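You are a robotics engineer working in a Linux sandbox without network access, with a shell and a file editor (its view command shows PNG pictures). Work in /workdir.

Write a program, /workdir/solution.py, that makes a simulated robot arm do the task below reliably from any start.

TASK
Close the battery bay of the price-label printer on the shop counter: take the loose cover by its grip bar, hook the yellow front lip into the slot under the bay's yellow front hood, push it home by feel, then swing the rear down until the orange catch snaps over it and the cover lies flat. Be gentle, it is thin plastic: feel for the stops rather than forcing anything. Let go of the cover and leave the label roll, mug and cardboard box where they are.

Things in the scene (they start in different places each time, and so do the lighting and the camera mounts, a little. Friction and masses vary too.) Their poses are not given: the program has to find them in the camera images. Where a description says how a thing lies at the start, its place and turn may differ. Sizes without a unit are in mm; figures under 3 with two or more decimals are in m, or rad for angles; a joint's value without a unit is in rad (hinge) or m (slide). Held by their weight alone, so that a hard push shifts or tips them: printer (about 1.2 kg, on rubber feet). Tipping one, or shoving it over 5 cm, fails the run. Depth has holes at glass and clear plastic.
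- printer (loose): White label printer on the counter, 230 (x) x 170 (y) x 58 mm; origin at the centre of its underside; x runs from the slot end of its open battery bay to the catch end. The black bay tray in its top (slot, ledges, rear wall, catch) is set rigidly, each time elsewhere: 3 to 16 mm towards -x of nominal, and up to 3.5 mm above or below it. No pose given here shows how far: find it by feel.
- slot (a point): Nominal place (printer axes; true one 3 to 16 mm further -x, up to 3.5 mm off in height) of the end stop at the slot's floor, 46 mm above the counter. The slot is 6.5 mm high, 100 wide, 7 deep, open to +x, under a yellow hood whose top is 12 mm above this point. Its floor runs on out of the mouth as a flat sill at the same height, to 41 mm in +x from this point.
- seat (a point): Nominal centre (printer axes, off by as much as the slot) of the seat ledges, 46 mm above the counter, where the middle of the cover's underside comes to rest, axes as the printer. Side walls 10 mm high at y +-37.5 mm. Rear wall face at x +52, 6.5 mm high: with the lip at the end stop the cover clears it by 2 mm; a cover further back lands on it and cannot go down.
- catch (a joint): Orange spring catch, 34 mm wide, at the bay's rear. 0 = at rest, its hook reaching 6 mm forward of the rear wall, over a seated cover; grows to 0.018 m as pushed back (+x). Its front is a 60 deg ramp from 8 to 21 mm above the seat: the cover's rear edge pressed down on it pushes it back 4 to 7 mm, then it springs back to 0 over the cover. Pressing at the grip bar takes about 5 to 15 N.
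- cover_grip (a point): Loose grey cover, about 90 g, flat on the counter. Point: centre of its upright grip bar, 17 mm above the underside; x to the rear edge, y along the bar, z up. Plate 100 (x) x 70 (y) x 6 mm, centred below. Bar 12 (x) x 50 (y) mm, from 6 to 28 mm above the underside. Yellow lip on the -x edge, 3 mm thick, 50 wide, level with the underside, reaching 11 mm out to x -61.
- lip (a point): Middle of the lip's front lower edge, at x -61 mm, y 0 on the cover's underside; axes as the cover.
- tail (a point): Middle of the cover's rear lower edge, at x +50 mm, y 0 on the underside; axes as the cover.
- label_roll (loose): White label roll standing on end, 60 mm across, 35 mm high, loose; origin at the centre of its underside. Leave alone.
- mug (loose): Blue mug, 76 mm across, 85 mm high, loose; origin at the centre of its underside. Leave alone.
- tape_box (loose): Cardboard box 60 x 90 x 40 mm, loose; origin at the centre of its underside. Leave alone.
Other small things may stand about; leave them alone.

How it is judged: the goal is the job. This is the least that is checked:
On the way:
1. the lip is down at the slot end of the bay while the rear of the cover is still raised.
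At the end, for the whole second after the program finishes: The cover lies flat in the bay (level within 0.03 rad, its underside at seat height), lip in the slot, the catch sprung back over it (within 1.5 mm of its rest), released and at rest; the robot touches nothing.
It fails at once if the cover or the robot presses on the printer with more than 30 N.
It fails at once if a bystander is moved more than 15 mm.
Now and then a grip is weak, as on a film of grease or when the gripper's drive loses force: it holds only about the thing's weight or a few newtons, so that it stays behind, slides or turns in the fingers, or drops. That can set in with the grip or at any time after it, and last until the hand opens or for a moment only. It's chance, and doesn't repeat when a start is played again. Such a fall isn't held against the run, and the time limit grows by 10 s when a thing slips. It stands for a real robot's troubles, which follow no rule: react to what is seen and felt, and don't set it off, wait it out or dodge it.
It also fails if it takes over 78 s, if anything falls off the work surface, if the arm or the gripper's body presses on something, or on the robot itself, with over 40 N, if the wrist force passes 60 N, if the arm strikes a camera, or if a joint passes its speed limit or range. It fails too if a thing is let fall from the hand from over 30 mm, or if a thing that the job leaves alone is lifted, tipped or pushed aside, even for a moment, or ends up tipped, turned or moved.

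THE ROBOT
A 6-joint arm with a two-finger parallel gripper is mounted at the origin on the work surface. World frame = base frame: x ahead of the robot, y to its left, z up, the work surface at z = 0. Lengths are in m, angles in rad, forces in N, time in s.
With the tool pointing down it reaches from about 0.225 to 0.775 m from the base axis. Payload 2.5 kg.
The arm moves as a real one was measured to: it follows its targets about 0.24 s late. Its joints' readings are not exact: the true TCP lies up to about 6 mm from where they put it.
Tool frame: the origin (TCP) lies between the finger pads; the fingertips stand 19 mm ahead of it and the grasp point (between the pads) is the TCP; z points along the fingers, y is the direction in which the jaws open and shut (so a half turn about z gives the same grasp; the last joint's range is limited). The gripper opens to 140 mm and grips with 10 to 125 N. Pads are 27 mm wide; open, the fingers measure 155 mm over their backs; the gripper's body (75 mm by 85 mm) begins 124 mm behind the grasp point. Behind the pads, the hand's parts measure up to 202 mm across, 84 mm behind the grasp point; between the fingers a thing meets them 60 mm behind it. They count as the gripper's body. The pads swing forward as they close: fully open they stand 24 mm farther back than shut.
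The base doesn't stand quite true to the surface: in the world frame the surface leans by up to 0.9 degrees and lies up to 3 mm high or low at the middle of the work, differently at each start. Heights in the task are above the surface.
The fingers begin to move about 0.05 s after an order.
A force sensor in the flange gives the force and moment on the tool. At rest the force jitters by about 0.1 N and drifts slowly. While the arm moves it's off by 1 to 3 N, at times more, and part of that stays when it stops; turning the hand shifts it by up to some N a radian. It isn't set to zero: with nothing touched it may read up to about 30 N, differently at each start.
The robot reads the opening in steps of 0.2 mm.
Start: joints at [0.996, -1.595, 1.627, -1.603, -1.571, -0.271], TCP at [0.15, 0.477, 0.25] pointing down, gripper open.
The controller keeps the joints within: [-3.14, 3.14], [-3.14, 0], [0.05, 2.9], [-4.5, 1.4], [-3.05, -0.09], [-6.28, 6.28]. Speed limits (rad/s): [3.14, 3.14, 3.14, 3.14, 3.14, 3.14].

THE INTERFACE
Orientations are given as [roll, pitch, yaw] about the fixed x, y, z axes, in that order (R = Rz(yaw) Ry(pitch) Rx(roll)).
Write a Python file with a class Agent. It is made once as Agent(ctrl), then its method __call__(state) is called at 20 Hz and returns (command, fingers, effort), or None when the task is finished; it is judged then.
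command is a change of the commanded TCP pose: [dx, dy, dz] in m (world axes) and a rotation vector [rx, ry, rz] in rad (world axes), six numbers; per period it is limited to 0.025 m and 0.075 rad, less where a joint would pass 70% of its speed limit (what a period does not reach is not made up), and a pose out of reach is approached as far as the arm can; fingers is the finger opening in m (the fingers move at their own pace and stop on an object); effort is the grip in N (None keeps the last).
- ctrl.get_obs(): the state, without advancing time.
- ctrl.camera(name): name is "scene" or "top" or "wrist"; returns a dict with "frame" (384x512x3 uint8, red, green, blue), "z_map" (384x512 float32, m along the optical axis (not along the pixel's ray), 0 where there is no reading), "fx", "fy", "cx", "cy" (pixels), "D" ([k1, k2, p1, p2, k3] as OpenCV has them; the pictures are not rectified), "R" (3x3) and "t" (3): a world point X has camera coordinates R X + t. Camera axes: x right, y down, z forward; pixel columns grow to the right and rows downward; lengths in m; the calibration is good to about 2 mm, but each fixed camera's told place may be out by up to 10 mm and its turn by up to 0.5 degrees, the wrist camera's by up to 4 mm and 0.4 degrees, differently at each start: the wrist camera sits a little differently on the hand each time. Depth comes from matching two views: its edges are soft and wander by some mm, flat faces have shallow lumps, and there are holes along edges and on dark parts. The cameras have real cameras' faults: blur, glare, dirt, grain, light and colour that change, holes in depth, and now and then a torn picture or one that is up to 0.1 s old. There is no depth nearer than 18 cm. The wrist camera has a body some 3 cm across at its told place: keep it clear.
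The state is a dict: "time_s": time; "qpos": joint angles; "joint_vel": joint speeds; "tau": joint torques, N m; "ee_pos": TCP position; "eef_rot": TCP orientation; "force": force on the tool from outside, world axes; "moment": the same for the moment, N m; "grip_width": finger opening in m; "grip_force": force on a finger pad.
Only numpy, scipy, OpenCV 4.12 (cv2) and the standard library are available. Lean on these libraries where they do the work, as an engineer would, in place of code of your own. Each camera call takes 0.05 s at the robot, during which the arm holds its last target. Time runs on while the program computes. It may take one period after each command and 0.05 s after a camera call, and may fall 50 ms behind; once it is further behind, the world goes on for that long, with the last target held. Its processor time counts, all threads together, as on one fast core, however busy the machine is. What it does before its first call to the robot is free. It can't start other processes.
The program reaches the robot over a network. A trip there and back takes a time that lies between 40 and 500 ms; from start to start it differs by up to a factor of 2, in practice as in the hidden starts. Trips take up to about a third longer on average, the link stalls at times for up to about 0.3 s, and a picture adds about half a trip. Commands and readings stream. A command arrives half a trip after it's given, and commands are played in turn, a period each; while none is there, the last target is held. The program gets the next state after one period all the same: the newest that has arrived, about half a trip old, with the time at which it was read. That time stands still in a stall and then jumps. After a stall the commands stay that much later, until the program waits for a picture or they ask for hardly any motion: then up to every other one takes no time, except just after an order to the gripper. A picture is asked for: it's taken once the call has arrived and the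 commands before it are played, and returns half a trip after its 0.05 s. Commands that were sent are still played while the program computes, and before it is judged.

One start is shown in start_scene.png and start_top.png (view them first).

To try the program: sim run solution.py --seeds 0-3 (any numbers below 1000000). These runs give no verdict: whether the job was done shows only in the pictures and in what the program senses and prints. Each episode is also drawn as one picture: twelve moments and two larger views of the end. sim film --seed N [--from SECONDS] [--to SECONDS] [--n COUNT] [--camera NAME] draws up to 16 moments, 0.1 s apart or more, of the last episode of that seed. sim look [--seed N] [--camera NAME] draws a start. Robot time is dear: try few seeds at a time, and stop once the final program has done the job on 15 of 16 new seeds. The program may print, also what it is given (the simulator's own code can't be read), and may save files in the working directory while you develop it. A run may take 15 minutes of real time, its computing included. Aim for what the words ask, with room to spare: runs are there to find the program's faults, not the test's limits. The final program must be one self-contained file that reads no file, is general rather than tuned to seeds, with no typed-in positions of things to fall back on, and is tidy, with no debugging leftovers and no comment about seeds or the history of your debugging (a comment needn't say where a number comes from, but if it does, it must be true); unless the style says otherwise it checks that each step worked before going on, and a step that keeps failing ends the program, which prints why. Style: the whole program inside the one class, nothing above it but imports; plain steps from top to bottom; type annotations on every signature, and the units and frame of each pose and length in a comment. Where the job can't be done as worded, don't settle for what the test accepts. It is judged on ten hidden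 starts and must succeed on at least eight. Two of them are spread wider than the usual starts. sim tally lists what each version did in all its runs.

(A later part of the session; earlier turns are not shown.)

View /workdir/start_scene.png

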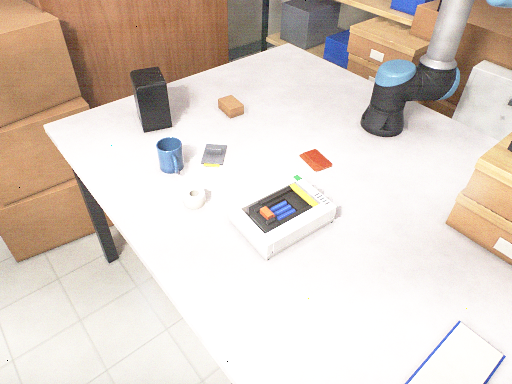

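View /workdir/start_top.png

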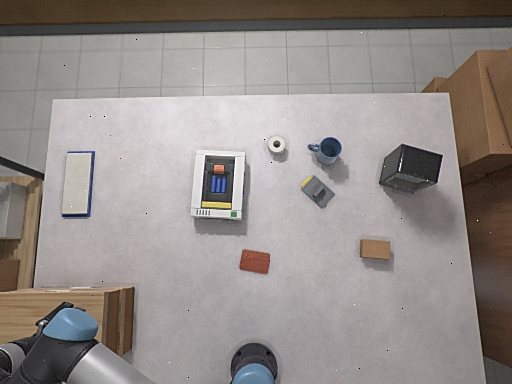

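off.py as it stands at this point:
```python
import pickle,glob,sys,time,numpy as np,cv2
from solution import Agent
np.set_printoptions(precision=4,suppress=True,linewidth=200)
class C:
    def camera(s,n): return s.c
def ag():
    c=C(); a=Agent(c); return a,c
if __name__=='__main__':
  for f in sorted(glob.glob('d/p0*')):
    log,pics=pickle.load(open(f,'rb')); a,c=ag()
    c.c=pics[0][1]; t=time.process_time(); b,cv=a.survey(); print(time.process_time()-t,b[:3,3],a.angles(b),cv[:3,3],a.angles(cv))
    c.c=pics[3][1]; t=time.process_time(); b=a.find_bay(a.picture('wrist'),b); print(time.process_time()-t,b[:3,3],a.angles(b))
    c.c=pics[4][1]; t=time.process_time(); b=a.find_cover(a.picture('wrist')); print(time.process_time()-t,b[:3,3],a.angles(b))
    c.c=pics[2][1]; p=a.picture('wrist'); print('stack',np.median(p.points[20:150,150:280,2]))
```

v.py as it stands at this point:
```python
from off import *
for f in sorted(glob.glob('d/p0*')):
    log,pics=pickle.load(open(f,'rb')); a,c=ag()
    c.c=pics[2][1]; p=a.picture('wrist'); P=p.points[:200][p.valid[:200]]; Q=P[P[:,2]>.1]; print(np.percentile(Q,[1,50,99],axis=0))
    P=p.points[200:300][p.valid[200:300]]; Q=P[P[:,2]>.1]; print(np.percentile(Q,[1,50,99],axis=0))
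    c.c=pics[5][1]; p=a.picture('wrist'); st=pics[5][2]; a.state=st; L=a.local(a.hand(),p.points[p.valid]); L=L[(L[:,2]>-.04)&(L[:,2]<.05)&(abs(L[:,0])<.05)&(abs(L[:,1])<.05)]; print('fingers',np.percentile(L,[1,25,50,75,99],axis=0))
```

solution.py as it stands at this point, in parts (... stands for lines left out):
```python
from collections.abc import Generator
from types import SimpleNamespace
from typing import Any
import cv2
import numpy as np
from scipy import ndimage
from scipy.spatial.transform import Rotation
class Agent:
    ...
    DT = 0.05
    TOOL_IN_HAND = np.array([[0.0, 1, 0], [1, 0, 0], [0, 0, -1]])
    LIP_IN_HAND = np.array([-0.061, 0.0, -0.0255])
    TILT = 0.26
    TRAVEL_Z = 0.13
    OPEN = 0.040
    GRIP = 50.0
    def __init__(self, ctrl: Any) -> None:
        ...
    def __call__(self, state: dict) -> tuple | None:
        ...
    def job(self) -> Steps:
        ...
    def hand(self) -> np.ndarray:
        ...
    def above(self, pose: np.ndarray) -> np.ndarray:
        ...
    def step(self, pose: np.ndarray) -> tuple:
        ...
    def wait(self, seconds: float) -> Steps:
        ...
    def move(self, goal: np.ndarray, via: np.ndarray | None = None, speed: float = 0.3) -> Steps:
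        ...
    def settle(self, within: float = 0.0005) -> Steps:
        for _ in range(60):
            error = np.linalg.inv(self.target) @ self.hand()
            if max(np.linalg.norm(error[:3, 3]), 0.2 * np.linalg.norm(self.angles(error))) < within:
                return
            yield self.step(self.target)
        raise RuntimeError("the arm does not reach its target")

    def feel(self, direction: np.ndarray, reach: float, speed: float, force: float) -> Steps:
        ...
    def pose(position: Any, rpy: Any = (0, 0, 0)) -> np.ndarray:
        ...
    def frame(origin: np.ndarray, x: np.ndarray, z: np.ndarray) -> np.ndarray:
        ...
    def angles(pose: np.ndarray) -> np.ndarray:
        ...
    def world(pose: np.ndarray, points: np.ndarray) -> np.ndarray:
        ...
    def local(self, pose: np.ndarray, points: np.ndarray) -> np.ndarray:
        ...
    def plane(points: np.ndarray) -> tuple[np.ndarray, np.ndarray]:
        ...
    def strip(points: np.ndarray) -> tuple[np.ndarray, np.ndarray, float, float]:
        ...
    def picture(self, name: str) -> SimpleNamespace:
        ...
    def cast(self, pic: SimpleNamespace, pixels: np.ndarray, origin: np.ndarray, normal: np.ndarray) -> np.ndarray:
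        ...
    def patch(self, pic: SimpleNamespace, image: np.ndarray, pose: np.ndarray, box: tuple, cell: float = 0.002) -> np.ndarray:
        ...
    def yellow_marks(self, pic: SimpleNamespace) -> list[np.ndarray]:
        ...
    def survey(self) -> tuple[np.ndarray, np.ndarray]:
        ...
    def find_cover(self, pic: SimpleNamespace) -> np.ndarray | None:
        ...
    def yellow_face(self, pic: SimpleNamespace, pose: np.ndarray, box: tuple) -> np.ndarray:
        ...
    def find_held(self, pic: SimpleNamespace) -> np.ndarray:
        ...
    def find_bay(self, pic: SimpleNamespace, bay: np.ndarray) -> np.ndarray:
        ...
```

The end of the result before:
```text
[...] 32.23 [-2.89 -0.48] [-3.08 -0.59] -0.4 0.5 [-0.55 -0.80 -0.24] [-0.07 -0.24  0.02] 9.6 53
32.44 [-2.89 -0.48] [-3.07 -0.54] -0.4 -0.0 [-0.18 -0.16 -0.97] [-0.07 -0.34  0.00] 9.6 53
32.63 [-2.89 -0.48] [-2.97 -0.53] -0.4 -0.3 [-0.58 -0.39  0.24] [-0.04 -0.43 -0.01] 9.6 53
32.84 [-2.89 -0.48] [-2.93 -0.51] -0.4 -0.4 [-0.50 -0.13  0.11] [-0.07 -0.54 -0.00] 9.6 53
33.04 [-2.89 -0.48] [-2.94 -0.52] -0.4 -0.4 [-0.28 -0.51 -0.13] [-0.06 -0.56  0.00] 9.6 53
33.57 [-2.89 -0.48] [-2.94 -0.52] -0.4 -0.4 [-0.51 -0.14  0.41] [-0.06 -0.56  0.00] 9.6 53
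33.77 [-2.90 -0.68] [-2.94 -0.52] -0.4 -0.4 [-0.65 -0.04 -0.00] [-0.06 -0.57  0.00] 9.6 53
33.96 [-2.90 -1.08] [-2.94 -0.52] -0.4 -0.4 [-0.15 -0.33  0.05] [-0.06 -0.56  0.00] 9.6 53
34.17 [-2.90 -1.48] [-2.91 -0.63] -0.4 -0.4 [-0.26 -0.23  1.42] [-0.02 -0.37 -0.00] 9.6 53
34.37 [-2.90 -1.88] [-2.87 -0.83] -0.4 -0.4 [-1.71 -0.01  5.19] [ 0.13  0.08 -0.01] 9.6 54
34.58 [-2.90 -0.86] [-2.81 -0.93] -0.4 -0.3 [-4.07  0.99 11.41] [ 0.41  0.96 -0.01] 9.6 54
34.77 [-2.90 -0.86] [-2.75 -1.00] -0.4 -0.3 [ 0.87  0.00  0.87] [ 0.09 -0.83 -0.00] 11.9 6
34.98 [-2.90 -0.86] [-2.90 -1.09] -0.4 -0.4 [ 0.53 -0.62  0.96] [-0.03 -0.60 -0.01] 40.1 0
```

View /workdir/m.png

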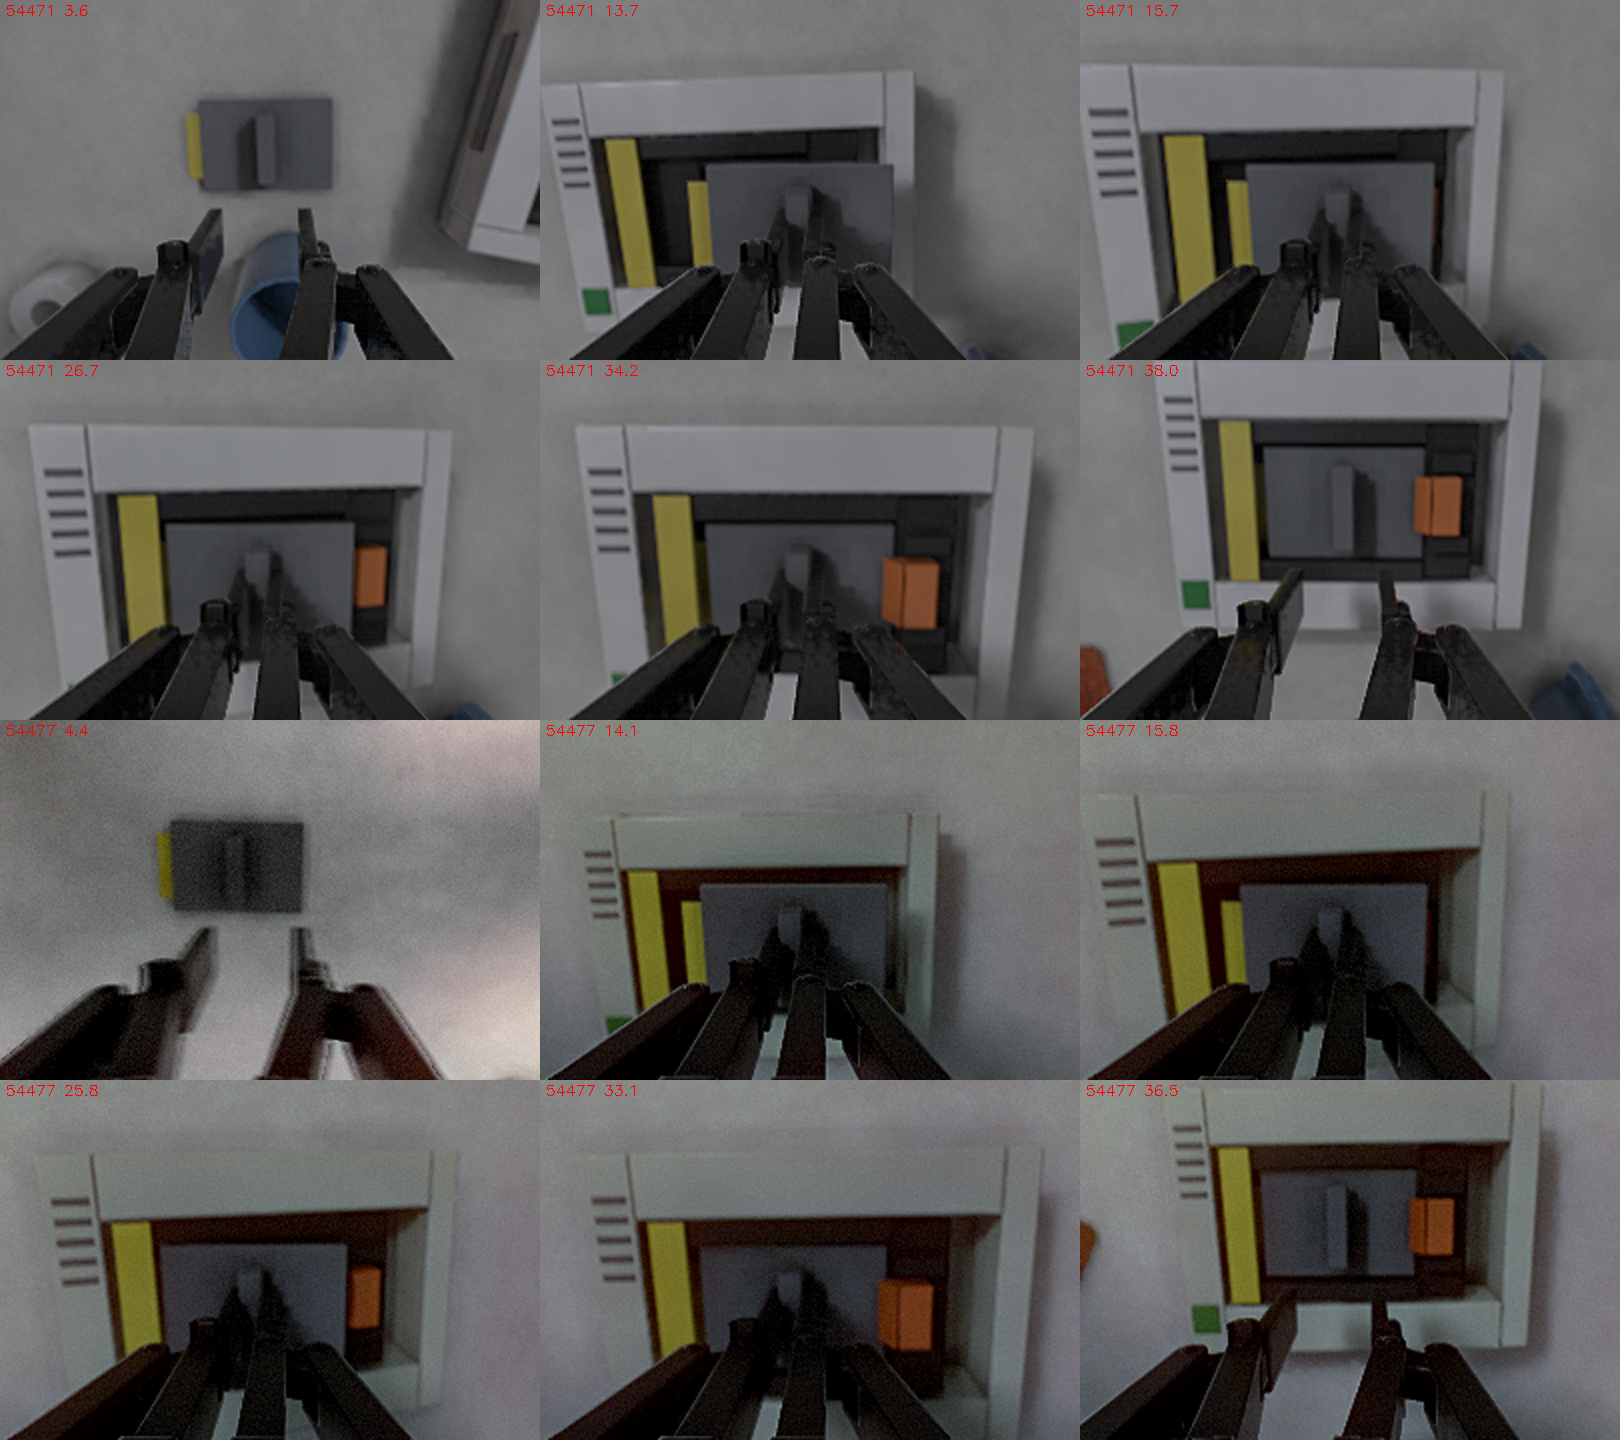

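```bash
cd /workdir; cat > solution.py <<'E'
from collections import deque
from collections.abc import Generator
from operator import itemgetter
from types import SimpleNamespace
from typing import Any

import cv2
import numpy as np
from scipy import ndimage, stats
from scipy.spatial.transform import Rotation


class Agent:
    """Closes the printer's battery bay. The steps are in job(); each yields one command a period.

    Lengths are in m, angles in rad, forces in N, times in s. A pose is a 4x4 matrix, in the
    world frame unless its comment names another. The frames:
      cover: origin at the middle of its underside, x to the tail, z up.
      lip:   origin at the middle of the lip's front lower edge, axes as the cover.
      bay:   origin at the foot of the slot's end stop, x to the catch, z up.
      hand:  origin at the TCP, axes as a held cover: the jaws shut along x, the fingers
             point along -z, and the wrist camera is on the +y side.
    A box is (x0, x1, y0, y1, z) in m: a level rectangle in the frame it is given with.
    """

    class Setback(Exception):
        """A step did not work; the cover is let go and the job is tried again."""

    Steps = Generator[tuple, None, Any]

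    DT = 0.05  # s, control period
    ATTEMPTS = 5
    UP = np.array([0.0, 0.0, 1.0])  # world frame
    TOOL_AXES = np.array([[0.0, 1, 0], [1, 0, 0], [0, 0, -1]])  # hand frame
    LIP = np.array([-0.061, 0.0, 0.0])  # m, cover frame
    GRASP_Z = 0.0255  # m, cover frame: the TCP, with the shut fingertips just clear of the plate
    TOUCH_Z = 0.0238  # m, cover frame: the TCP, with the parted fingertips on the plate
    TRAVEL_Z = 0.13  # m, world frame: TCP height at which a held cover clears the mug
    TILT = 0.26  # rad, bay frame: the lip fits the slot and the tail clears the catch
    ENTRY_X = 0.012  # m, bay frame: where the lip is put down on the sill
    PARTED = 0.040  # m, finger opening around the bar
    GRIP = 50.0  # N
    LIP_STIFFNESS = 7000.0  # N/m, of the held lip against the hand

    def __init__(self, ctrl: Any) -> None:
        cv2.setNumThreads(1)
        self.ctrl = ctrl
        self.state: dict = {}
        self.wrenches: deque = deque(maxlen=20)  # N and N m, world axes: the latest readings
        self.target = np.eye(4)  # commanded hand pose, world frame
        self.yaw = 0.0  # rad, world frame: the target's yaw, not wrapped
        self.fingers = 0.14  # m, commanded opening
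        self.holding = False
        self.eye_shift = np.zeros(3)  # m, hand frame: correction of the wrist camera's told place
        self.bay = np.eye(4)  # latest estimate, world frame
        self.steps = self.job()

    def __call__(self, state: dict) -> tuple | None:
        if not self.state or state["time_s"] > self.state["time_s"]:
            self.wrenches.append(np.r_[state["force"], state["moment"]])
        self.state = state
        try:
            return next(self.steps, None)
        except (RuntimeError, self.Setback) as why:
            print(f"Stopped, the bay is not known to be closed: {why}.")
            return None

    # ------------------------------------------------------------------ the job

    def job(self) -> Steps:
        self.target = self.hand()
        self.yaw = self.angles(self.target)[2]
        self.bay, places = self.survey()  # rough poses, world frame
        yield from self.leave_start(places[0])
        cover, pic = yield from self.look_for_cover(places)  # world frame

        for _ in range(self.ATTEMPTS):
            try:
                yield from self.touch_cover(cover)
                yield from self.grip_bar()
                yield from self.lift_cover(cover)
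                held = yield from self.aim_at_slot()  # lip pose, hand frame
                sill = yield from self.feel_sill(held)  # m, bay frame z
                stop = yield from self.push_home(held)  # m, bay frame x
                yield from self.swing_down(held, stop, sill)
            except self.Setback as why:
                print(f"At {self.state['time_s']:.1f} s: {why}.")
            left_at = self.hand()  # world frame
            yield from self.let_go()
            cover, pic = yield from self.look_for_cover([left_at, self.bay, places[0]])
            if self.is_closed(cover, pic):
                print("The cover lies flat in the bay with the catch over it.")
                return
        raise RuntimeError(f"{self.ATTEMPTS} attempts failed")

    def survey(self) -> tuple[np.ndarray, list[np.ndarray]]:
        """The bay's rough pose and the cover's likely poses, best first (world frame)."""
        bays, covers = [], []
        for name in ("top", "scene", "top", "scene"):
            pic = self.picture(name)
            for pixels in self.yellow_marks(pic):
                bays += self.as_hood(pic, pixels)
                covers += self.as_lip(pic, pixels)
            if bays and covers:
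                covers.sort(key=itemgetter(0), reverse=True)
                return max(bays, key=itemgetter(0))[1], [cover for _, cover in covers[:3]]
        raise RuntimeError(f"the fixed cameras do not show the {'cover' if bays else 'printer'}")

    def leave_start(self, place: np.ndarray) -> Steps:
        """Arc over whatever stands near the start, to look at `place` (world frame)."""
        view = self.view_of(place)
        apex = np.r_[(view + self.target)[:2, 3] / 2, self.target[2, 3] + 0.17]  # m, world frame
        yield from self.move(view, apex, speed=0.35)
        self.fingers = self.PARTED

    def look_for_cover(self, places: list[np.ndarray]) -> Steps:
        """Search at and around `places`; returns the cover's pose (world frame) and the picture."""
        around = [places[0] @ self.pose([0, y, 0]) for y in (0.0, -0.12)]  # m, the place's own frame
        for place in [places[0], *around, *places[1:]]:
            for second_look in (False, True):
                yield from self.move(self.view_of(place))
                yield from self.settle(0.002)
                pic = self.picture("wrist")
                cover = self.find_cover(pic)
                if cover is None:
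                    break
                if second_look or self.gap(self.view_of(cover), self.target) < 0.04:
                    return cover, pic
                place = cover
        raise RuntimeError("the cover is nowhere to be seen with its grip bar up")

    def touch_cover(self, cover: np.ndarray) -> Steps:
        """Straddle the bar and feel for the plate; `cover` is in the world frame."""
        start = cover @ self.pose([0, 0, self.TOUCH_Z + 0.004])  # hand pose, world frame
        yield from self.move(start, start[:3, 3] + cover[:3, 2] * (self.target - start)[2, 3])
        yield from self.settle(0.001)
        yield from self.feel(-cover[:3, 2], 0.012, 0.002, "the cover's plate")
        error = self.local(cover, self.target[:3, 3])[2] - self.TOUCH_Z  # m, cover frame z
        print('DBG touch', error, self.state['time_s'])
        if cover[2, 2] > 0.998 and cover[2, 3] < 0.02:  # flat on the counter, so it did not give way
            self.eye_shift[2] += error
        yield from self.move(self.target @ self.pose([0, 0, self.GRASP_Z - self.TOUCH_Z]))

        lip = self.lip_in_bay(cover)
        if self.is_in_slot(lip) and abs(self.angles(lip)[1]) < 0.03:
            raise self.Setback("the cover lay flat already, so it was only pressed down")

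    def grip_bar(self) -> Steps:
        for self.fingers in np.linspace(self.PARTED, 0.0, 14):
            yield self.step(self.target)
        for _ in range(20):
            if self.state["grip_force"] > self.GRIP / 2:
                break
            yield self.step(self.target)
        if not 0.006 < self.state["grip_width"] < 0.016:
            raise self.Setback("the fingers did not shut on the bar")
        if self.state["grip_force"] <= self.GRIP / 2:
            raise self.Setback("the grip is weak")
        self.holding = True

    def lift_cover(self, cover: np.ndarray) -> Steps:
        """Lift the cover (world frame), first drawing its lip out if that is under the hood."""
        lip = self.lip_in_bay(cover)
        if self.is_in_slot(lip):
            held = self.pose(self.LIP - [0, 0, self.GRASP_Z])  # lip pose, hand frame
            tilt = self.TILT + self.angles(lip)[1]  # rad, still to raise the tail by
            raised = self.target @ held
            yield from self.glide([raised @ self.pose([0, 0, 0], [0, -t, 0]) @ np.linalg.inv(held)
                                   for t in np.linspace(0, tilt, 25)])
            back = self.ENTRY_X * self.bay[:3, 0] + 0.0005 * self.UP  # m, world frame
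            yield from self.glide([self.pose(u * back) @ self.target for u in np.linspace(0, 1, 20)])
        yield from self.move(self.above(self.target))

    def aim_at_slot(self) -> Steps:
        """Bring the tilted lip over the sill by sight; returns the lip's pose in the hand frame."""
        yield from self.move(self.above(self.bay @ self.pose([0.105, 0, 0])))  # m, bay frame: hood in view
        yield from self.settle(0.002)
        held = None
        for _ in range(6):
            pic = self.picture("wrist")
            seen, bay = self.find_held(pic), self.find_bay(pic)
            if seen is None or bay is None:
                yield from self.wait(0.1)
                continue
            # The pads fix the lip's x in the hand, so what is seen otherwise is the camera's error.
            error = np.array([self.LIP[0] - seen[0, 3], 0, 0])  # m, hand frame
            self.eye_shift += error
            held = self.pose(error) @ seen
            self.bay = self.pose(self.target[:3, :3] @ error) @ bay
            ready = self.hand_for(held, self.ENTRY_X + 0.004, 0.016, self.TILT)
            print('DBG aim', held[:3, 3], self.angles(held), self.bay[:3, 3], self.angles(self.bay), error[0], self.gap(ready, self.target), self.state['time_s'])
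            if self.gap(ready, self.target) < 0.0025:
                break
            yield from self.move(ready)
            yield from self.settle(0.001)
        else:
            yield from self.set_down(held)
            raise self.Setback("the lip and the hood were not seen steadily")

        if abs(held[2, 3] + self.GRASP_Z) > 0.004 or np.abs(self.angles(held)).max() > 0.06:
            yield from self.set_down(held)
            raise self.Setback("the cover has slipped in the fingers")
        return held

    def set_down(self, held: np.ndarray | None) -> Steps:
        """Lower a badly held cover (lip pose, hand frame, if known) to just over the bay."""
        if held is None:
            held = self.pose(self.LIP - [0, 0, self.GRASP_Z + 0.012])  # m, as low as it can hang
        yield from self.move(self.hand_for(held, self.ENTRY_X + 0.004, 0.006, 0.2))
        yield from self.settle(0.002)

    def feel_sill(self, held: np.ndarray) -> Steps:
        """Put the lip (`held`, hand frame) down; returns the sill's z in the bay frame."""
        yield from self.move(self.hand_for(held, self.ENTRY_X, 0.0025, self.TILT))
        yield from self.settle(0.001)
        force = yield from self.feel(-self.bay[:3, 2], 0.006, 0.002, "the sill")
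        sill = self.local(self.bay, (self.target @ held)[:3, 3])[2] + force / self.LIP_STIFFNESS
        print('DBG sill', sill, force, self.state['time_s'])
        if sill > 0.0025:
            raise self.Setback("the cover met something above the sill")
        yield from self.move(self.hand_for(held, self.ENTRY_X, sill + 0.0002, self.TILT))
        yield from self.wait(0.8)
        return sill

    def push_home(self, held: np.ndarray) -> Steps:
        """Slide the lip (`held`, hand frame) into the slot; returns the stop's x in the bay frame."""
        yield from self.feel(-self.bay[:3, 0], self.ENTRY_X + 0.004, 0.0014, "the end stop",
                             brisk=self.ENTRY_X - 0.003)
        stop = self.local(self.bay, (self.target @ held)[:3, 3])[0]
        print('DBG stop', stop, self.state['time_s'])
        if stop > 0.004:
            raise self.Setback("the lip stuck before the end stop")
        yield from self.wait(0.6)
        return stop

    def swing_down(self, held: np.ndarray, stop: float, sill: float) -> Steps:
        """Turn the cover flat about its lip, at x = `stop` and z = `sill` (m, bay frame)."""
        yield from self.glide([self.hand_for(held, stop - 0.0002 * u, sill - 0.0002, self.TILT * (1 - u) ** 1.3)
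                               for u in np.linspace(0, 1, 70)])
        yield from self.settle(0.001)
        yield from self.feel(-self.bay[:3, 2], 0.004, 0.001, "the seat")
        print('DBG seat', self.local(self.bay, (self.target @ held)[:3, 3])[2] - sill, self.state['time_s'])

    def let_go(self) -> Steps:
        """Open the hand and draw it straight off the bar."""
        self.holding = False
        self.fingers = self.PARTED
        yield from self.wait(0.4)
        if self.target[2, 3] < self.TRAVEL_Z - 0.015:
            off_bar = self.world(self.target, np.array([0, 0, 0.04]))  # m, world frame
            yield from self.move(self.above(self.pose(off_bar, self.angles(self.target))), off_bar)

    def is_closed(self, cover: np.ndarray, pic: SimpleNamespace) -> bool:
        """Whether `pic` shows the cover (world frame) seated and the catch at rest over it."""
        bay = self.find_bay(pic)
        if bay is None:
            return False
        self.bay = bay
        seat = np.linalg.inv(bay) @ cover  # cover pose, bay frame
        hook, _ = self.edge(pic, pic.orange, bay @ self.pose([0.107, 0, 0.008], [0, 0, np.pi / 2]), 0.012, 0.008)
        print('DBG closed', seat[:3, 3], self.angles(seat), hook, self.state['time_s'])
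        placed = np.abs(seat[:3, 3] + self.LIP) < [0.005, 0.005, 0.0025]  # m, bay frame
        return bool(placed.all() and np.abs(self.angles(seat)[:2]).max() < 0.03 and abs(hook) < 0.0025)

    # ------------------------------------------------------------------ motion

    def step(self, pose: np.ndarray) -> tuple:
        """The command that takes the hand's target to `pose` (world frame)."""
        if self.holding and self.state["grip_width"] < 0.004:
            raise self.Setback("the cover has left the fingers")
        turn = Rotation.from_matrix(pose[:3, :3] @ self.target[:3, :3].T).as_rotvec()
        command = np.r_[pose[:3, 3] - self.target[:3, 3], turn]  # m and rad, world axes
        self.target = pose
        self.yaw = self.nearest_yaw(pose)
        return command, float(self.fingers), self.GRIP

    def wait(self, seconds: float) -> Steps:
        for _ in range(round(seconds / self.DT)):
            yield self.step(self.target)

    def move(self, goal: np.ndarray, via: np.ndarray | None = None, speed: float = 0.3) -> Steps:
        """Move smoothly to `goal`, curving towards the point `via` (world frame); `speed` in m/s."""
        start, end = self.target[:3, 3], goal[:3, 3]  # m, world frame
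        via = (start + end) / 2 if via is None else via
        first, last = np.r_[self.angles(self.target)[:2], self.yaw], self.angles(goal)
        if abs(self.nearest_yaw(goal)) < 4.0:  # rad, well within the last joint's range
            last[2] = self.nearest_yaw(goal)
        length = np.linalg.norm(via - start) + np.linalg.norm(end - via)  # m
        turn = np.linalg.norm(last - first)
        sweep = abs(np.arctan2(end[1], end[0]) - np.arctan2(start[1], start[0]))  # rad, of the base joint
        seconds = max(length / speed, 2.4 * np.sqrt(length), turn / 0.95, np.sqrt(2 * turn), (turn + sweep) / 1.15)
        for u in np.linspace(0, 1, int(seconds / self.DT) + 2)[1:]:
            s = u * u * (3 - 2 * u)
            position = (1 - s) ** 2 * start + 2 * s * (1 - s) * via + s * s * end
            yield self.step(self.pose(position, first + s * (last - first)))

    def settle(self, within: float) -> Steps:
        """Wait until the hand is `within` (m) of its target, making up once for motion cut short."""
        goal = self.target
        for period in range(100):
            if self.gap(self.hand(), goal) < within:
                return
            if period == 50:
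                self.target = self.hand()
                self.yaw = self.nearest_yaw(self.target)
                yield from self.move(goal, speed=0.1)
            yield self.step(goal)
        raise self.Setback("the arm does not reach its target")

    def glide(self, path: list[np.ndarray]) -> Steps:
        """Follow hand poses (world frame), one a period, and back out if something resists."""
        rest = np.median(self.wrenches, axis=0)[:3]  # N, world axes
        for index, pose in enumerate(path):
            for _ in range(10):
                if np.linalg.norm(self.wrenches[-1][:3] - rest) > 13.0:
                    yield from self.move(path[max(index - 25, 0)])
                    yield from self.wait(0.3)
                    raise self.Setback("the cover met hard resistance")
                if self.gap(self.hand(), self.target) < 0.015:
                    break
                yield self.step(self.target)
            yield self.step(pose)

    def feel(self, direction: np.ndarray, reach: float, speed: float, what: str, brisk: float = 0.0) -> Steps:
        """Creep along `direction` (world frame) until something is touched; returns the force.

        The hand goes at most `reach` (m) at `speed` (m/s), but the first `brisk` (m) faster.
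        It is left where it was when the touch was felt.
        """
        # A level push is read from the moment at the flange, which is far steadier than the force.
        if abs(direction[2]) < 0.5:
            gauge, touch = np.r_[0, 0, 0, np.cross(self.UP, direction) / 0.36], 1.4  # lever in m; N
        else:
            gauge, touch = np.r_[-direction, 0, 0, 0], 3.5
        start, ordered = self.target, 0.0  # world frame; m along the direction
        rest = self.wrenches[-1] @ gauge
        for _ in range(300):
            gone = (self.hand() - start)[:3, 3] @ direction  # m
            loads = np.array(self.wrenches) @ gauge
            force = loads[-1] - max(np.median(loads[-16:-8]), rest - 1.0)
            if force > touch or loads[-1] - rest > 8.0:
                yield self.step(self.pose(direction * gone) @ start)
                return force
            if gone > reach:
                break
            pace = 0.005 if ordered < brisk else speed  # m/s
            if ordered - gone < 0.8 * pace:  # never far ahead of the arm, however late the link is
                ordered += pace * self.DT
            yield self.step(self.pose(direction * ordered) @ start)
        raise self.Setback(f"{what} was not felt")

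    # ------------------------------------------------------------------ poses

    def hand(self) -> np.ndarray:
        """The hand's measured pose, world frame."""
        pose = self.pose(self.state["ee_pos"], self.state["eef_rot"])
        pose[:3, :3] = pose[:3, :3] @ self.TOOL_AXES.T
        return pose

    def hand_for(self, held: np.ndarray, x: float, z: float, tilt: float) -> np.ndarray:
        """Hand pose (world frame) that puts the lip (`held`, hand frame) at x, z (m, bay frame)."""
        return self.bay @ self.pose([x, 0, z], [0, -tilt, 0]) @ np.linalg.inv(held)

    def above(self, pose: np.ndarray) -> np.ndarray:
        """Upright hand pose at travel height over `pose`, both in the world frame."""
        return self.pose([pose[0, 3], pose[1, 3], self.TRAVEL_Z], [0, 0, self.angles(pose)[2]])

    def view_of(self, pose: np.ndarray) -> np.ndarray:
        """Hand pose from which the fingers do not hide `pose`, both in the world frame."""
        return self.above(pose) @ self.pose([0, -0.04, 0])  # m, hand frame

    def lip_in_bay(self, cover: np.ndarray) -> np.ndarray:
        """The lip's pose in the bay frame, from the cover's in the world frame."""
        return np.linalg.inv(self.bay) @ cover @ self.pose(self.LIP)

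    def is_in_slot(self, lip: np.ndarray) -> bool:
        """Whether the lip (bay frame) is under the hood or at its mouth."""
        return bool((np.abs(lip[:3, 3]) < [0.012, 0.03, 0.008]).all() and lip[0, 0] > 0.8)  # m

    def nearest_yaw(self, pose: np.ndarray) -> float:
        """The yaw of `pose` (world frame), give or take whole turns, nearest to the target's."""
        return self.yaw + (self.angles(pose)[2] - self.yaw + np.pi) % (2 * np.pi) - np.pi

    def gap(self, one: np.ndarray, other: np.ndarray) -> float:
        """Distance (m) between two poses in one frame; a turn counts as at 0.15 m from its axis."""
        step = np.linalg.inv(one) @ other
        return max(np.linalg.norm(step[:3, 3]), 0.15 * Rotation.from_matrix(step[:3, :3]).magnitude())

    @staticmethod
    def pose(position: Any, angles: Any = (0, 0, 0)) -> np.ndarray:
        """Pose from a position (m) and roll, pitch, yaw (rad) in the same frame."""
        pose = np.eye(4)
        pose[:3, :3], pose[:3, 3] = Rotation.from_euler("xyz", angles).as_matrix(), position
        return pose

    @staticmethod
    def frame(origin: np.ndarray, x: np.ndarray, z: np.ndarray) -> np.ndarray:
        """Pose from an origin (m), a rough x axis and a unit z axis in the same frame."""
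        y = np.cross(z, x)
        y /= np.linalg.norm(y)
        return np.vstack([np.c_[np.cross(y, z), y, z, origin], [0, 0, 0, 1]])

    @staticmethod
    def angles(pose: np.ndarray) -> np.ndarray:
        """Roll, pitch and yaw (rad) in the frame that the pose is given in."""
        return Rotation.from_matrix(pose[:3, :3]).as_euler("xyz")

    @staticmethod
    def world(pose: np.ndarray, points: np.ndarray) -> np.ndarray:
        """Points (m) from the pose's own frame to the frame that it is given in."""
        return cv2.transform(points.reshape(-1, 1, 3), pose[:3]).reshape(points.shape)

    def local(self, pose: np.ndarray, points: np.ndarray) -> np.ndarray:
        """Points (m) from the frame that the pose is given in to its own frame."""
        return self.world(np.linalg.inv(pose), points)

    # ------------------------------------------------------------------ finding things

    def as_hood(self, pic: SimpleNamespace, pixels: np.ndarray) -> list[tuple[float, np.ndarray]]:
        """Scored bay poses (world frame) in which the yellow mark is the hood, facing the catch."""
        centre, along, length, width = self.strip(self.cast(pic, pixels, 0.058))  # m, world frame
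        found = []
        if 0.07 < length < 0.13 and width < 0.04 and 0.2 < np.hypot(*centre[:2]) < 0.85:
            for side in (1, -1):
                bay = self.frame(centre - 0.012 * self.UP, side * np.cross(along, self.UP), self.UP)
                catch = np.percentile(self.patch(pic, pic.orange, bay, (0.11, 0.14, -0.025, 0.025, 0.02)), 75)
                floor = np.median(self.patch(pic, pic.orange, bay, (0.03, 0.09, -0.04, 0.04, 0.0)))
                found.append((catch - max(floor, 0), bay))
        return [candidate for candidate in found if candidate[0] > 0.06]

    def as_lip(self, pic: SimpleNamespace, pixels: np.ndarray) -> list[tuple[float, np.ndarray]]:
        """Scored cover poses (world frame) in which the yellow mark is the lip of a dark plate."""
        centre, along, length, width = self.strip(self.cast(pic, pixels, 0.003))  # m, world frame
        yellow = pic.yellow[pixels[:, 1], pixels[:, 0]].mean()
        found = []
        if 0.03 < length < 0.075 and width < 0.025 and 0.2 < np.hypot(*centre[:2]) < 0.85:
            for side in (1, -1):
                cover = self.frame(centre, side * np.cross(along, self.UP), self.UP) @ self.pose([0.0555, 0, -0.003])
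                plate = np.median(self.patch(pic, pic.grey, cover, (-0.04, 0.04, -0.025, 0.025, 0.006)))
                around = np.percentile(self.patch(pic, pic.grey, cover, (-0.08, 0.07, -0.06, 0.06, 0.0)), 70)
                found.append((yellow * (1 - plate / max(around, 0.01)), cover))
        return [candidate for candidate in found if candidate[0] > 0.02]

    def find_cover(self, pic: SimpleNamespace) -> np.ndarray | None:
        """The loose cover's pose (world frame): a bar on a flat plate, with yellow at one end."""
        seen = pic.valid & (pic.points[..., 2] < self.TRAVEL_Z - 0.025)  # below the fingertips
        nearest = ndimage.distance_transform_edt(~seen, return_distances=False, return_indices=True)
        height = cv2.medianBlur(pic.points[..., 2][tuple(nearest)].astype(np.float32), 3)  # m, world z
        ridges = cv2.morphologyEx(height, cv2.MORPH_TOPHAT, cv2.getStructuringElement(cv2.MORPH_ELLIPSE, (23, 23)))
        labels, _ = ndimage.label(ridges > 0.013)
        cloud, labels = pic.points[seen], labels[seen]  # m, world frame
        found = []
        for label in np.flatnonzero(np.bincount(labels, minlength=2)[1:] > 80) + 1:
            bar = cloud[labels == label]
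            centre, along, length, width = self.strip(bar)
            if not (0.035 < length < 0.065 and width < 0.026):
                continue
            x, y, _ = self.local(self.frame(centre, np.cross(along, self.UP), self.UP), cloud).T
            plate = cloud[(abs(x) > 0.018) & (abs(x) < 0.040) & (abs(y) < 0.024)]
            if len(plate) < 200:
                continue
            origin, normal = self.plane(plate)
            rise = (bar - origin) @ normal  # m, above the plate
            top = np.percentile(rise, 80)
            if abs(top - 0.022) > 0.005 or np.mean(abs((plate - origin) @ normal) < 0.002) < 0.6:
                continue
            centre, along, _, _ = self.strip(bar[rise > top - 0.003])
            centre -= normal * ((centre - origin) @ normal + 0.006)
            for side in (1, -1):
                cover = self.frame(centre, side * np.cross(along, normal), normal)
                lip = self.patch(pic, pic.yellow, cover, (-0.068, -0.048, -0.02, 0.02, 0.003))
                found.append((np.percentile(lip, 75), cover))
        score, cover = max(found, key=itemgetter(0), default=(0.0, None))
        return cover if score > 0.08 else None

    def find_held(self, pic: SimpleNamespace) -> np.ndarray | None:
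        """The held lip's pose in the hand frame, from the plate and the edges nearest the camera."""
        cloud = self.local(self.target, pic.points[pic.valid])  # m, hand frame
        x, y, z = cloud.T
        plate = cloud[(abs(x) > 0.016) & (abs(x) < 0.045) & (abs(y) < 0.028) & (abs(z + 0.023) < 0.017)]
        if len(plate) < 300:
            return None
        origin, normal = self.plane(plate)
        cover = self.frame(normal * (origin @ normal - 0.006), np.array([1.0, 0, 0]), normal)  # hand frame
        lip = self.target @ cover @ self.pose(self.LIP)  # world frame
        front, _ = self.edge(pic, pic.lemon, lip @ self.pose([0, 0.003, 0.003], [0, 0, np.pi / 2]), 0.008, 0.008)
        end, _ = self.edge(pic, pic.lemon, lip @ self.pose([0.005 - front, 0.025, 0.0015]), 0.002, 0.014)
        lip = lip @ self.pose([-front, end, 0])
        _, turn = self.edge(pic, pic.grey, lip @ self.pose([0.055, 0.035, 0.004]), 0.04, 0.003)
        lip = lip @ self.pose([0, 0, 0], [0, 0, np.clip(turn, -0.008, 0.008)])
        if np.median(self.patch(pic, pic.yellow, lip, (0.002, 0.008, 0.0, 0.022, 0.003))) < 0.12:
            return None
        return np.linalg.inv(self.target) @ lip

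    def find_bay(self, pic: SimpleNamespace) -> np.ndarray | None:
        """The bay's pose (world frame) near the last estimate, from the hood and the printer's rim."""
        cloud, yellow = pic.points[pic.valid], pic.yellow[pic.valid]  # m, world frame
        x, y, z = self.local(self.bay, cloud).T
        near = (abs(x) < 0.035) & (abs(y) < 0.075) & (abs(z - 0.012) < 0.015)
        if np.count_nonzero(yellow[near] > 0.12) < 300:
            return None
        marked = np.zeros_like(pic.valid)
        marked[pic.valid] = near & (yellow > 0.6 * np.percentile(yellow[near], 95))
        labels, _ = ndimage.label(ndimage.binary_closing(marked))
        hood = pic.points[marked & (labels == np.bincount(labels[labels > 0]).argmax())]
        centre, along, length, _ = self.strip(hood)
        if not 0.055 < length < 0.115:
            return None
        along *= np.sign(along @ self.bay[:3, 1])
        centre += along * (np.percentile((hood - centre) @ along, 99) - 0.05)  # the far end may be hidden
        bay = self.frame(centre - 0.012 * self.UP, np.cross(along, self.UP), self.UP)

        x, y, z = self.local(bay, cloud).T
        rim = cloud[(abs(y) > 0.058) & (abs(y) < 0.078) & (x > -0.03) & (x < 0.15) & (abs(z - 0.012) < 0.008)]
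        if len(rim) < 500:
            return None
        origin, normal = self.plane(rim)
        bay = self.frame(centre + normal * (np.median((hood - centre) @ normal) - 0.012), bay[:3, 0], normal)
        rim_z = self.local(bay, origin)[2]  # m, bay frame
        _, turn = self.edge(pic, -pic.grey, bay @ self.pose([0.07, 0.052, rim_z]), 0.06, 0.011)
        bay = bay @ self.pose([0, 0, 0], [0, 0, turn])
        end, _ = self.edge(pic, pic.lemon, bay @ self.pose([0, 0.05, 0.012]), 0.005, 0.008)
        mouth, _ = self.edge(pic, pic.lemon, bay @ self.pose([0.009, 0.036 + end, 0.009], [0, 0, -np.pi / 2]), 0.008, 0.005)
        return bay @ self.pose([0.002 + mouth, end, 0])

    # ------------------------------------------------------------------ pictures

    def picture(self, name: str) -> SimpleNamespace:
        """A camera's calibration and colour maps, balanced on the counter; the wrist's points too."""
        shot = self.ctrl.camera(name)
        pic = SimpleNamespace(R=np.array(shot["R"]), D=np.array(shot["D"], float))
        pic.K = np.array([[shot["fx"], 0, shot["cx"]], [0, shot["fy"], shot["cy"]], [0, 0, 1]])
        pic.eye = -pic.R.T @ shot["t"]  # m, world frame
        rgb = cv2.GaussianBlur(shot["frame"].astype(np.float32), (0, 0), 0.8)
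        rgb /= np.maximum(np.median(rgb[100:200:2, 100:412:2], axis=(0, 1)), 1)
        red, green, blue = cv2.split(rgb)
        level = np.maximum(np.maximum(red, green), blue) + 0.15
        pic.grey = (red + green + blue) / 3
        pic.lemon = np.minimum(red, green) - blue  # not divided by brightness, which would shift edges
        pic.yellow = (pic.lemon - 0.5 * np.abs(red - green)) / level
        pic.orange = (red - np.maximum(green, blue)) / level
        if name == "wrist":
            pic.eye += self.target[:3, :3] @ self.eye_shift
            depth = shot["z_map"]  # m, camera frame z
            rows, cols = np.indices(depth.shape, np.float32)
            rays = np.dstack([(cols - shot["cx"]) / shot["fx"], (rows - shot["cy"]) / shot["fy"], np.ones_like(depth)])
            pic.valid = depth > 0
            pic.points = self.world(np.c_[pic.R.T, pic.eye], rays * depth[..., None])  # m, world frame
        return pic

    @staticmethod
    def yellow_marks(pic: SimpleNamespace) -> list[np.ndarray]:
        """The pixels (column, row) of each small patch that is yellower than its surroundings."""
        image = cv2.morphologyEx(np.maximum(pic.yellow, 0), cv2.MORPH_TOPHAT, np.ones((31, 31)))
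        labels, _ = ndimage.label((image > 0.08) & (image > 0.5 * cv2.dilate(image, np.ones((9, 9)))))
        marks = ndimage.value_indices(labels, ignore_value=0).values()
        return [np.c_[cols, rows] for rows, cols in marks if len(rows) >= 12]

    @staticmethod
    def cast(pic: SimpleNamespace, pixels: np.ndarray, z: float) -> np.ndarray:
        """Where the pixels' rays meet the level plane at height z (m, world frame)."""
        rays = cv2.undistortPoints(pixels.reshape(-1, 1, 2).astype(np.float64), pic.K, pic.D)[:, 0]
        rays = np.c_[rays, np.ones(len(rays))] @ pic.R
        return pic.eye + rays * (z - pic.eye[2]) / rays[:, 2:]

    def patch(self, pic: SimpleNamespace, image: np.ndarray, pose: np.ndarray, box: tuple,
              cell: float = 0.002) -> np.ndarray:
        """The image sampled every `cell` (m) over a box in the frame of `pose`; rows run along x."""
        x0, x1, y0, y1, z = box
        grid = np.c_[pose[:3, :2] * cell, self.world(pose, np.array([x0, y0, z])) - pic.eye]
        size = round((x1 - x0) / cell) + 1, round((y1 - y0) / cell) + 1
        maps = cv2.initUndistortRectifyMap(pic.K, pic.D, np.linalg.inv(pic.R @ grid), np.eye(3), size, cv2.CV_32FC1)
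        return cv2.remap(image, *maps, cv2.INTER_LINEAR)

    def edge(self, pic: SimpleNamespace, image: np.ndarray, pose: np.ndarray, half: float,
             reach: float) -> tuple[float, float]:
        """The line along which the image falls towards +y: its y (m) and slope in the frame of `pose`.

        It is sought for |x| < `half` and |y| < `reach` (m).
        """
        cell = 0.0002  # m
        strip = self.patch(pic, image, pose, (-half, half, -reach, reach, 0.0), cell)
        slope = ndimage.gaussian_filter(strip, (4, 6), order=(1, 0), mode="nearest")
        y = slope.argmin(axis=0) * cell - reach
        fit = stats.siegelslopes(y[::5], np.linspace(-half, half, len(y))[::5])
        return fit.intercept, fit.slope

    @staticmethod
    def plane(points: np.ndarray) -> tuple[np.ndarray, np.ndarray]:
        """A point (m) on the plane through most points, and its upward normal, in their frame."""
        keep = points
        for _ in range(5):
            centre = keep.mean(axis=0)
            normal = np.linalg.eigh(np.cov(keep.T))[1][:, 0]
            off = (points - centre) @ normal
            off = np.abs(off - np.median(off))
            keep = points[off <= 3 * np.median(off)]
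        return centre, normal * np.sign(normal[2])

    @staticmethod
    def strip(points: np.ndarray) -> tuple[np.ndarray, np.ndarray, float, float]:
        """Centre, direction, length and width (m) of the rectangle the points fill, in their frame."""
        spread, axes = np.linalg.eigh(np.cov(points.T))
        return points.mean(axis=0), axes[:, 2], np.sqrt(12 * spread[2]), np.sqrt(12 * abs(spread[1]))
E
cat > v.py <<'E'
from off import *
for f in sys.argv[1:]:
    log,pics=pickle.load(open(f,'rb')); a,c=ag(); a.state={'time_s':0}
    c.c=pics[0][1]; a.bay,pl=a.survey(); print(f,a.bay[:3,3],pl[0][:3,3])
    for n,s,T,t in pics[2:4]:
        c.c=s; a.target=T; t0=time.process_time(); p=a.picture('wrist'); h=a.find_held(p); b=a.find_bay(p); a.bay=b
        print(t,h[:3,3],a.angles(h),b[:3,3],a.angles(b),time.process_time()-t0)
        for n,s,T2,t in pics[4:6]:
            x=np.linalg.inv(b)@T2@h; print('    lip at stop',x[:3,3],a.angles(x))
    n,s,T,t=pics[-1]; c.c=s; a.target=T; p=a.picture('wrist'); cv=a.find_cover(p); print(a.is_closed(cv,p),a.bay[:3,3],a.angles(a.bay))
E
python3 v.py d/r_2154471.pkl d/r_2154477.pkl
```

```text
d/r_2154471.pkl [0.564  0.1158 0.046 ] [ 0.636  -0.1483 -0.    ]
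13.7 [-0.0604 -0.0008 -0.024 ] [ 0.0087 -0.0009 -0.    ] [0.5563 0.1106 0.0575] [ 0.0019 -0.0008 -0.2741] 0.15935219599999995
    lip at stop [ 0.001  -0.0005  0.0005] [ 0.0093 -0.2613  0.005 ]
    lip at stop [ 0.0014 -0.0005 -0.0001] [ 0.0092 -0.0013  0.0051]
15.7333 [-0.0608 -0.0006 -0.024 ] [ 0.0092 -0.0016  0.0078] [0.5573 0.111  0.0581] [-0.0007 -0.0003 -0.277 ] 0.13143541899999978
    lip at stop [-0.0003 -0.0009 -0.0002] [ 0.0104 -0.2625  0.0154]
    lip at stop [ 0.0001 -0.0009 -0.0007] [ 0.0124 -0.0025  0.0159]
DBG closed [0.0636 0.0012 0.0002] [0.0016 0.0021 0.0042] 0.00040000000000000105 0
True [0.5553 0.1105 0.0568] [ 0.0025 -0.001  -0.2756]
d/r_2154477.pkl [0.4925 0.0926 0.046 ] [ 0.4741 -0.2947 -0.    ]
14.0833 [-0.0643 -0.0011 -0.0248] [ 0.0026 -0.0041 -0.    ] [0.5002 0.0779 0.0496] [-0.0074  0.007   0.3327] 0.05923847999999987
    lip at stop [ 0.0003  0.0027 -0.0005] [ 0.003  -0.2647 -0.0171]
    lip at stop [ 0.0003  0.0027 -0.0001] [ 0.003  -0.0047 -0.017 ]
15.7833 [-0.0645 -0.0008 -0.0247] [ 0.0009 -0.0045  0.0047] [0.5005 0.0784 0.0491] [-0.0111  0.0077  0.3304] 0.04715765100000002
    lip at stop [-0.0003  0.0026 -0.    ] [ 0.004  -0.2657 -0.011 ]
    lip at stop [-0.0002  0.0026  0.0004] [ 0.0051 -0.0057 -0.0101]
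DBG closed [0.0622 0.0021 0.0004] [ 0.0015 -0.0028 -0.0103] 0.00040000000000000105 0
True [0.4997 0.0781 0.0488] [-0.0074  0.0091  0.3299]
```

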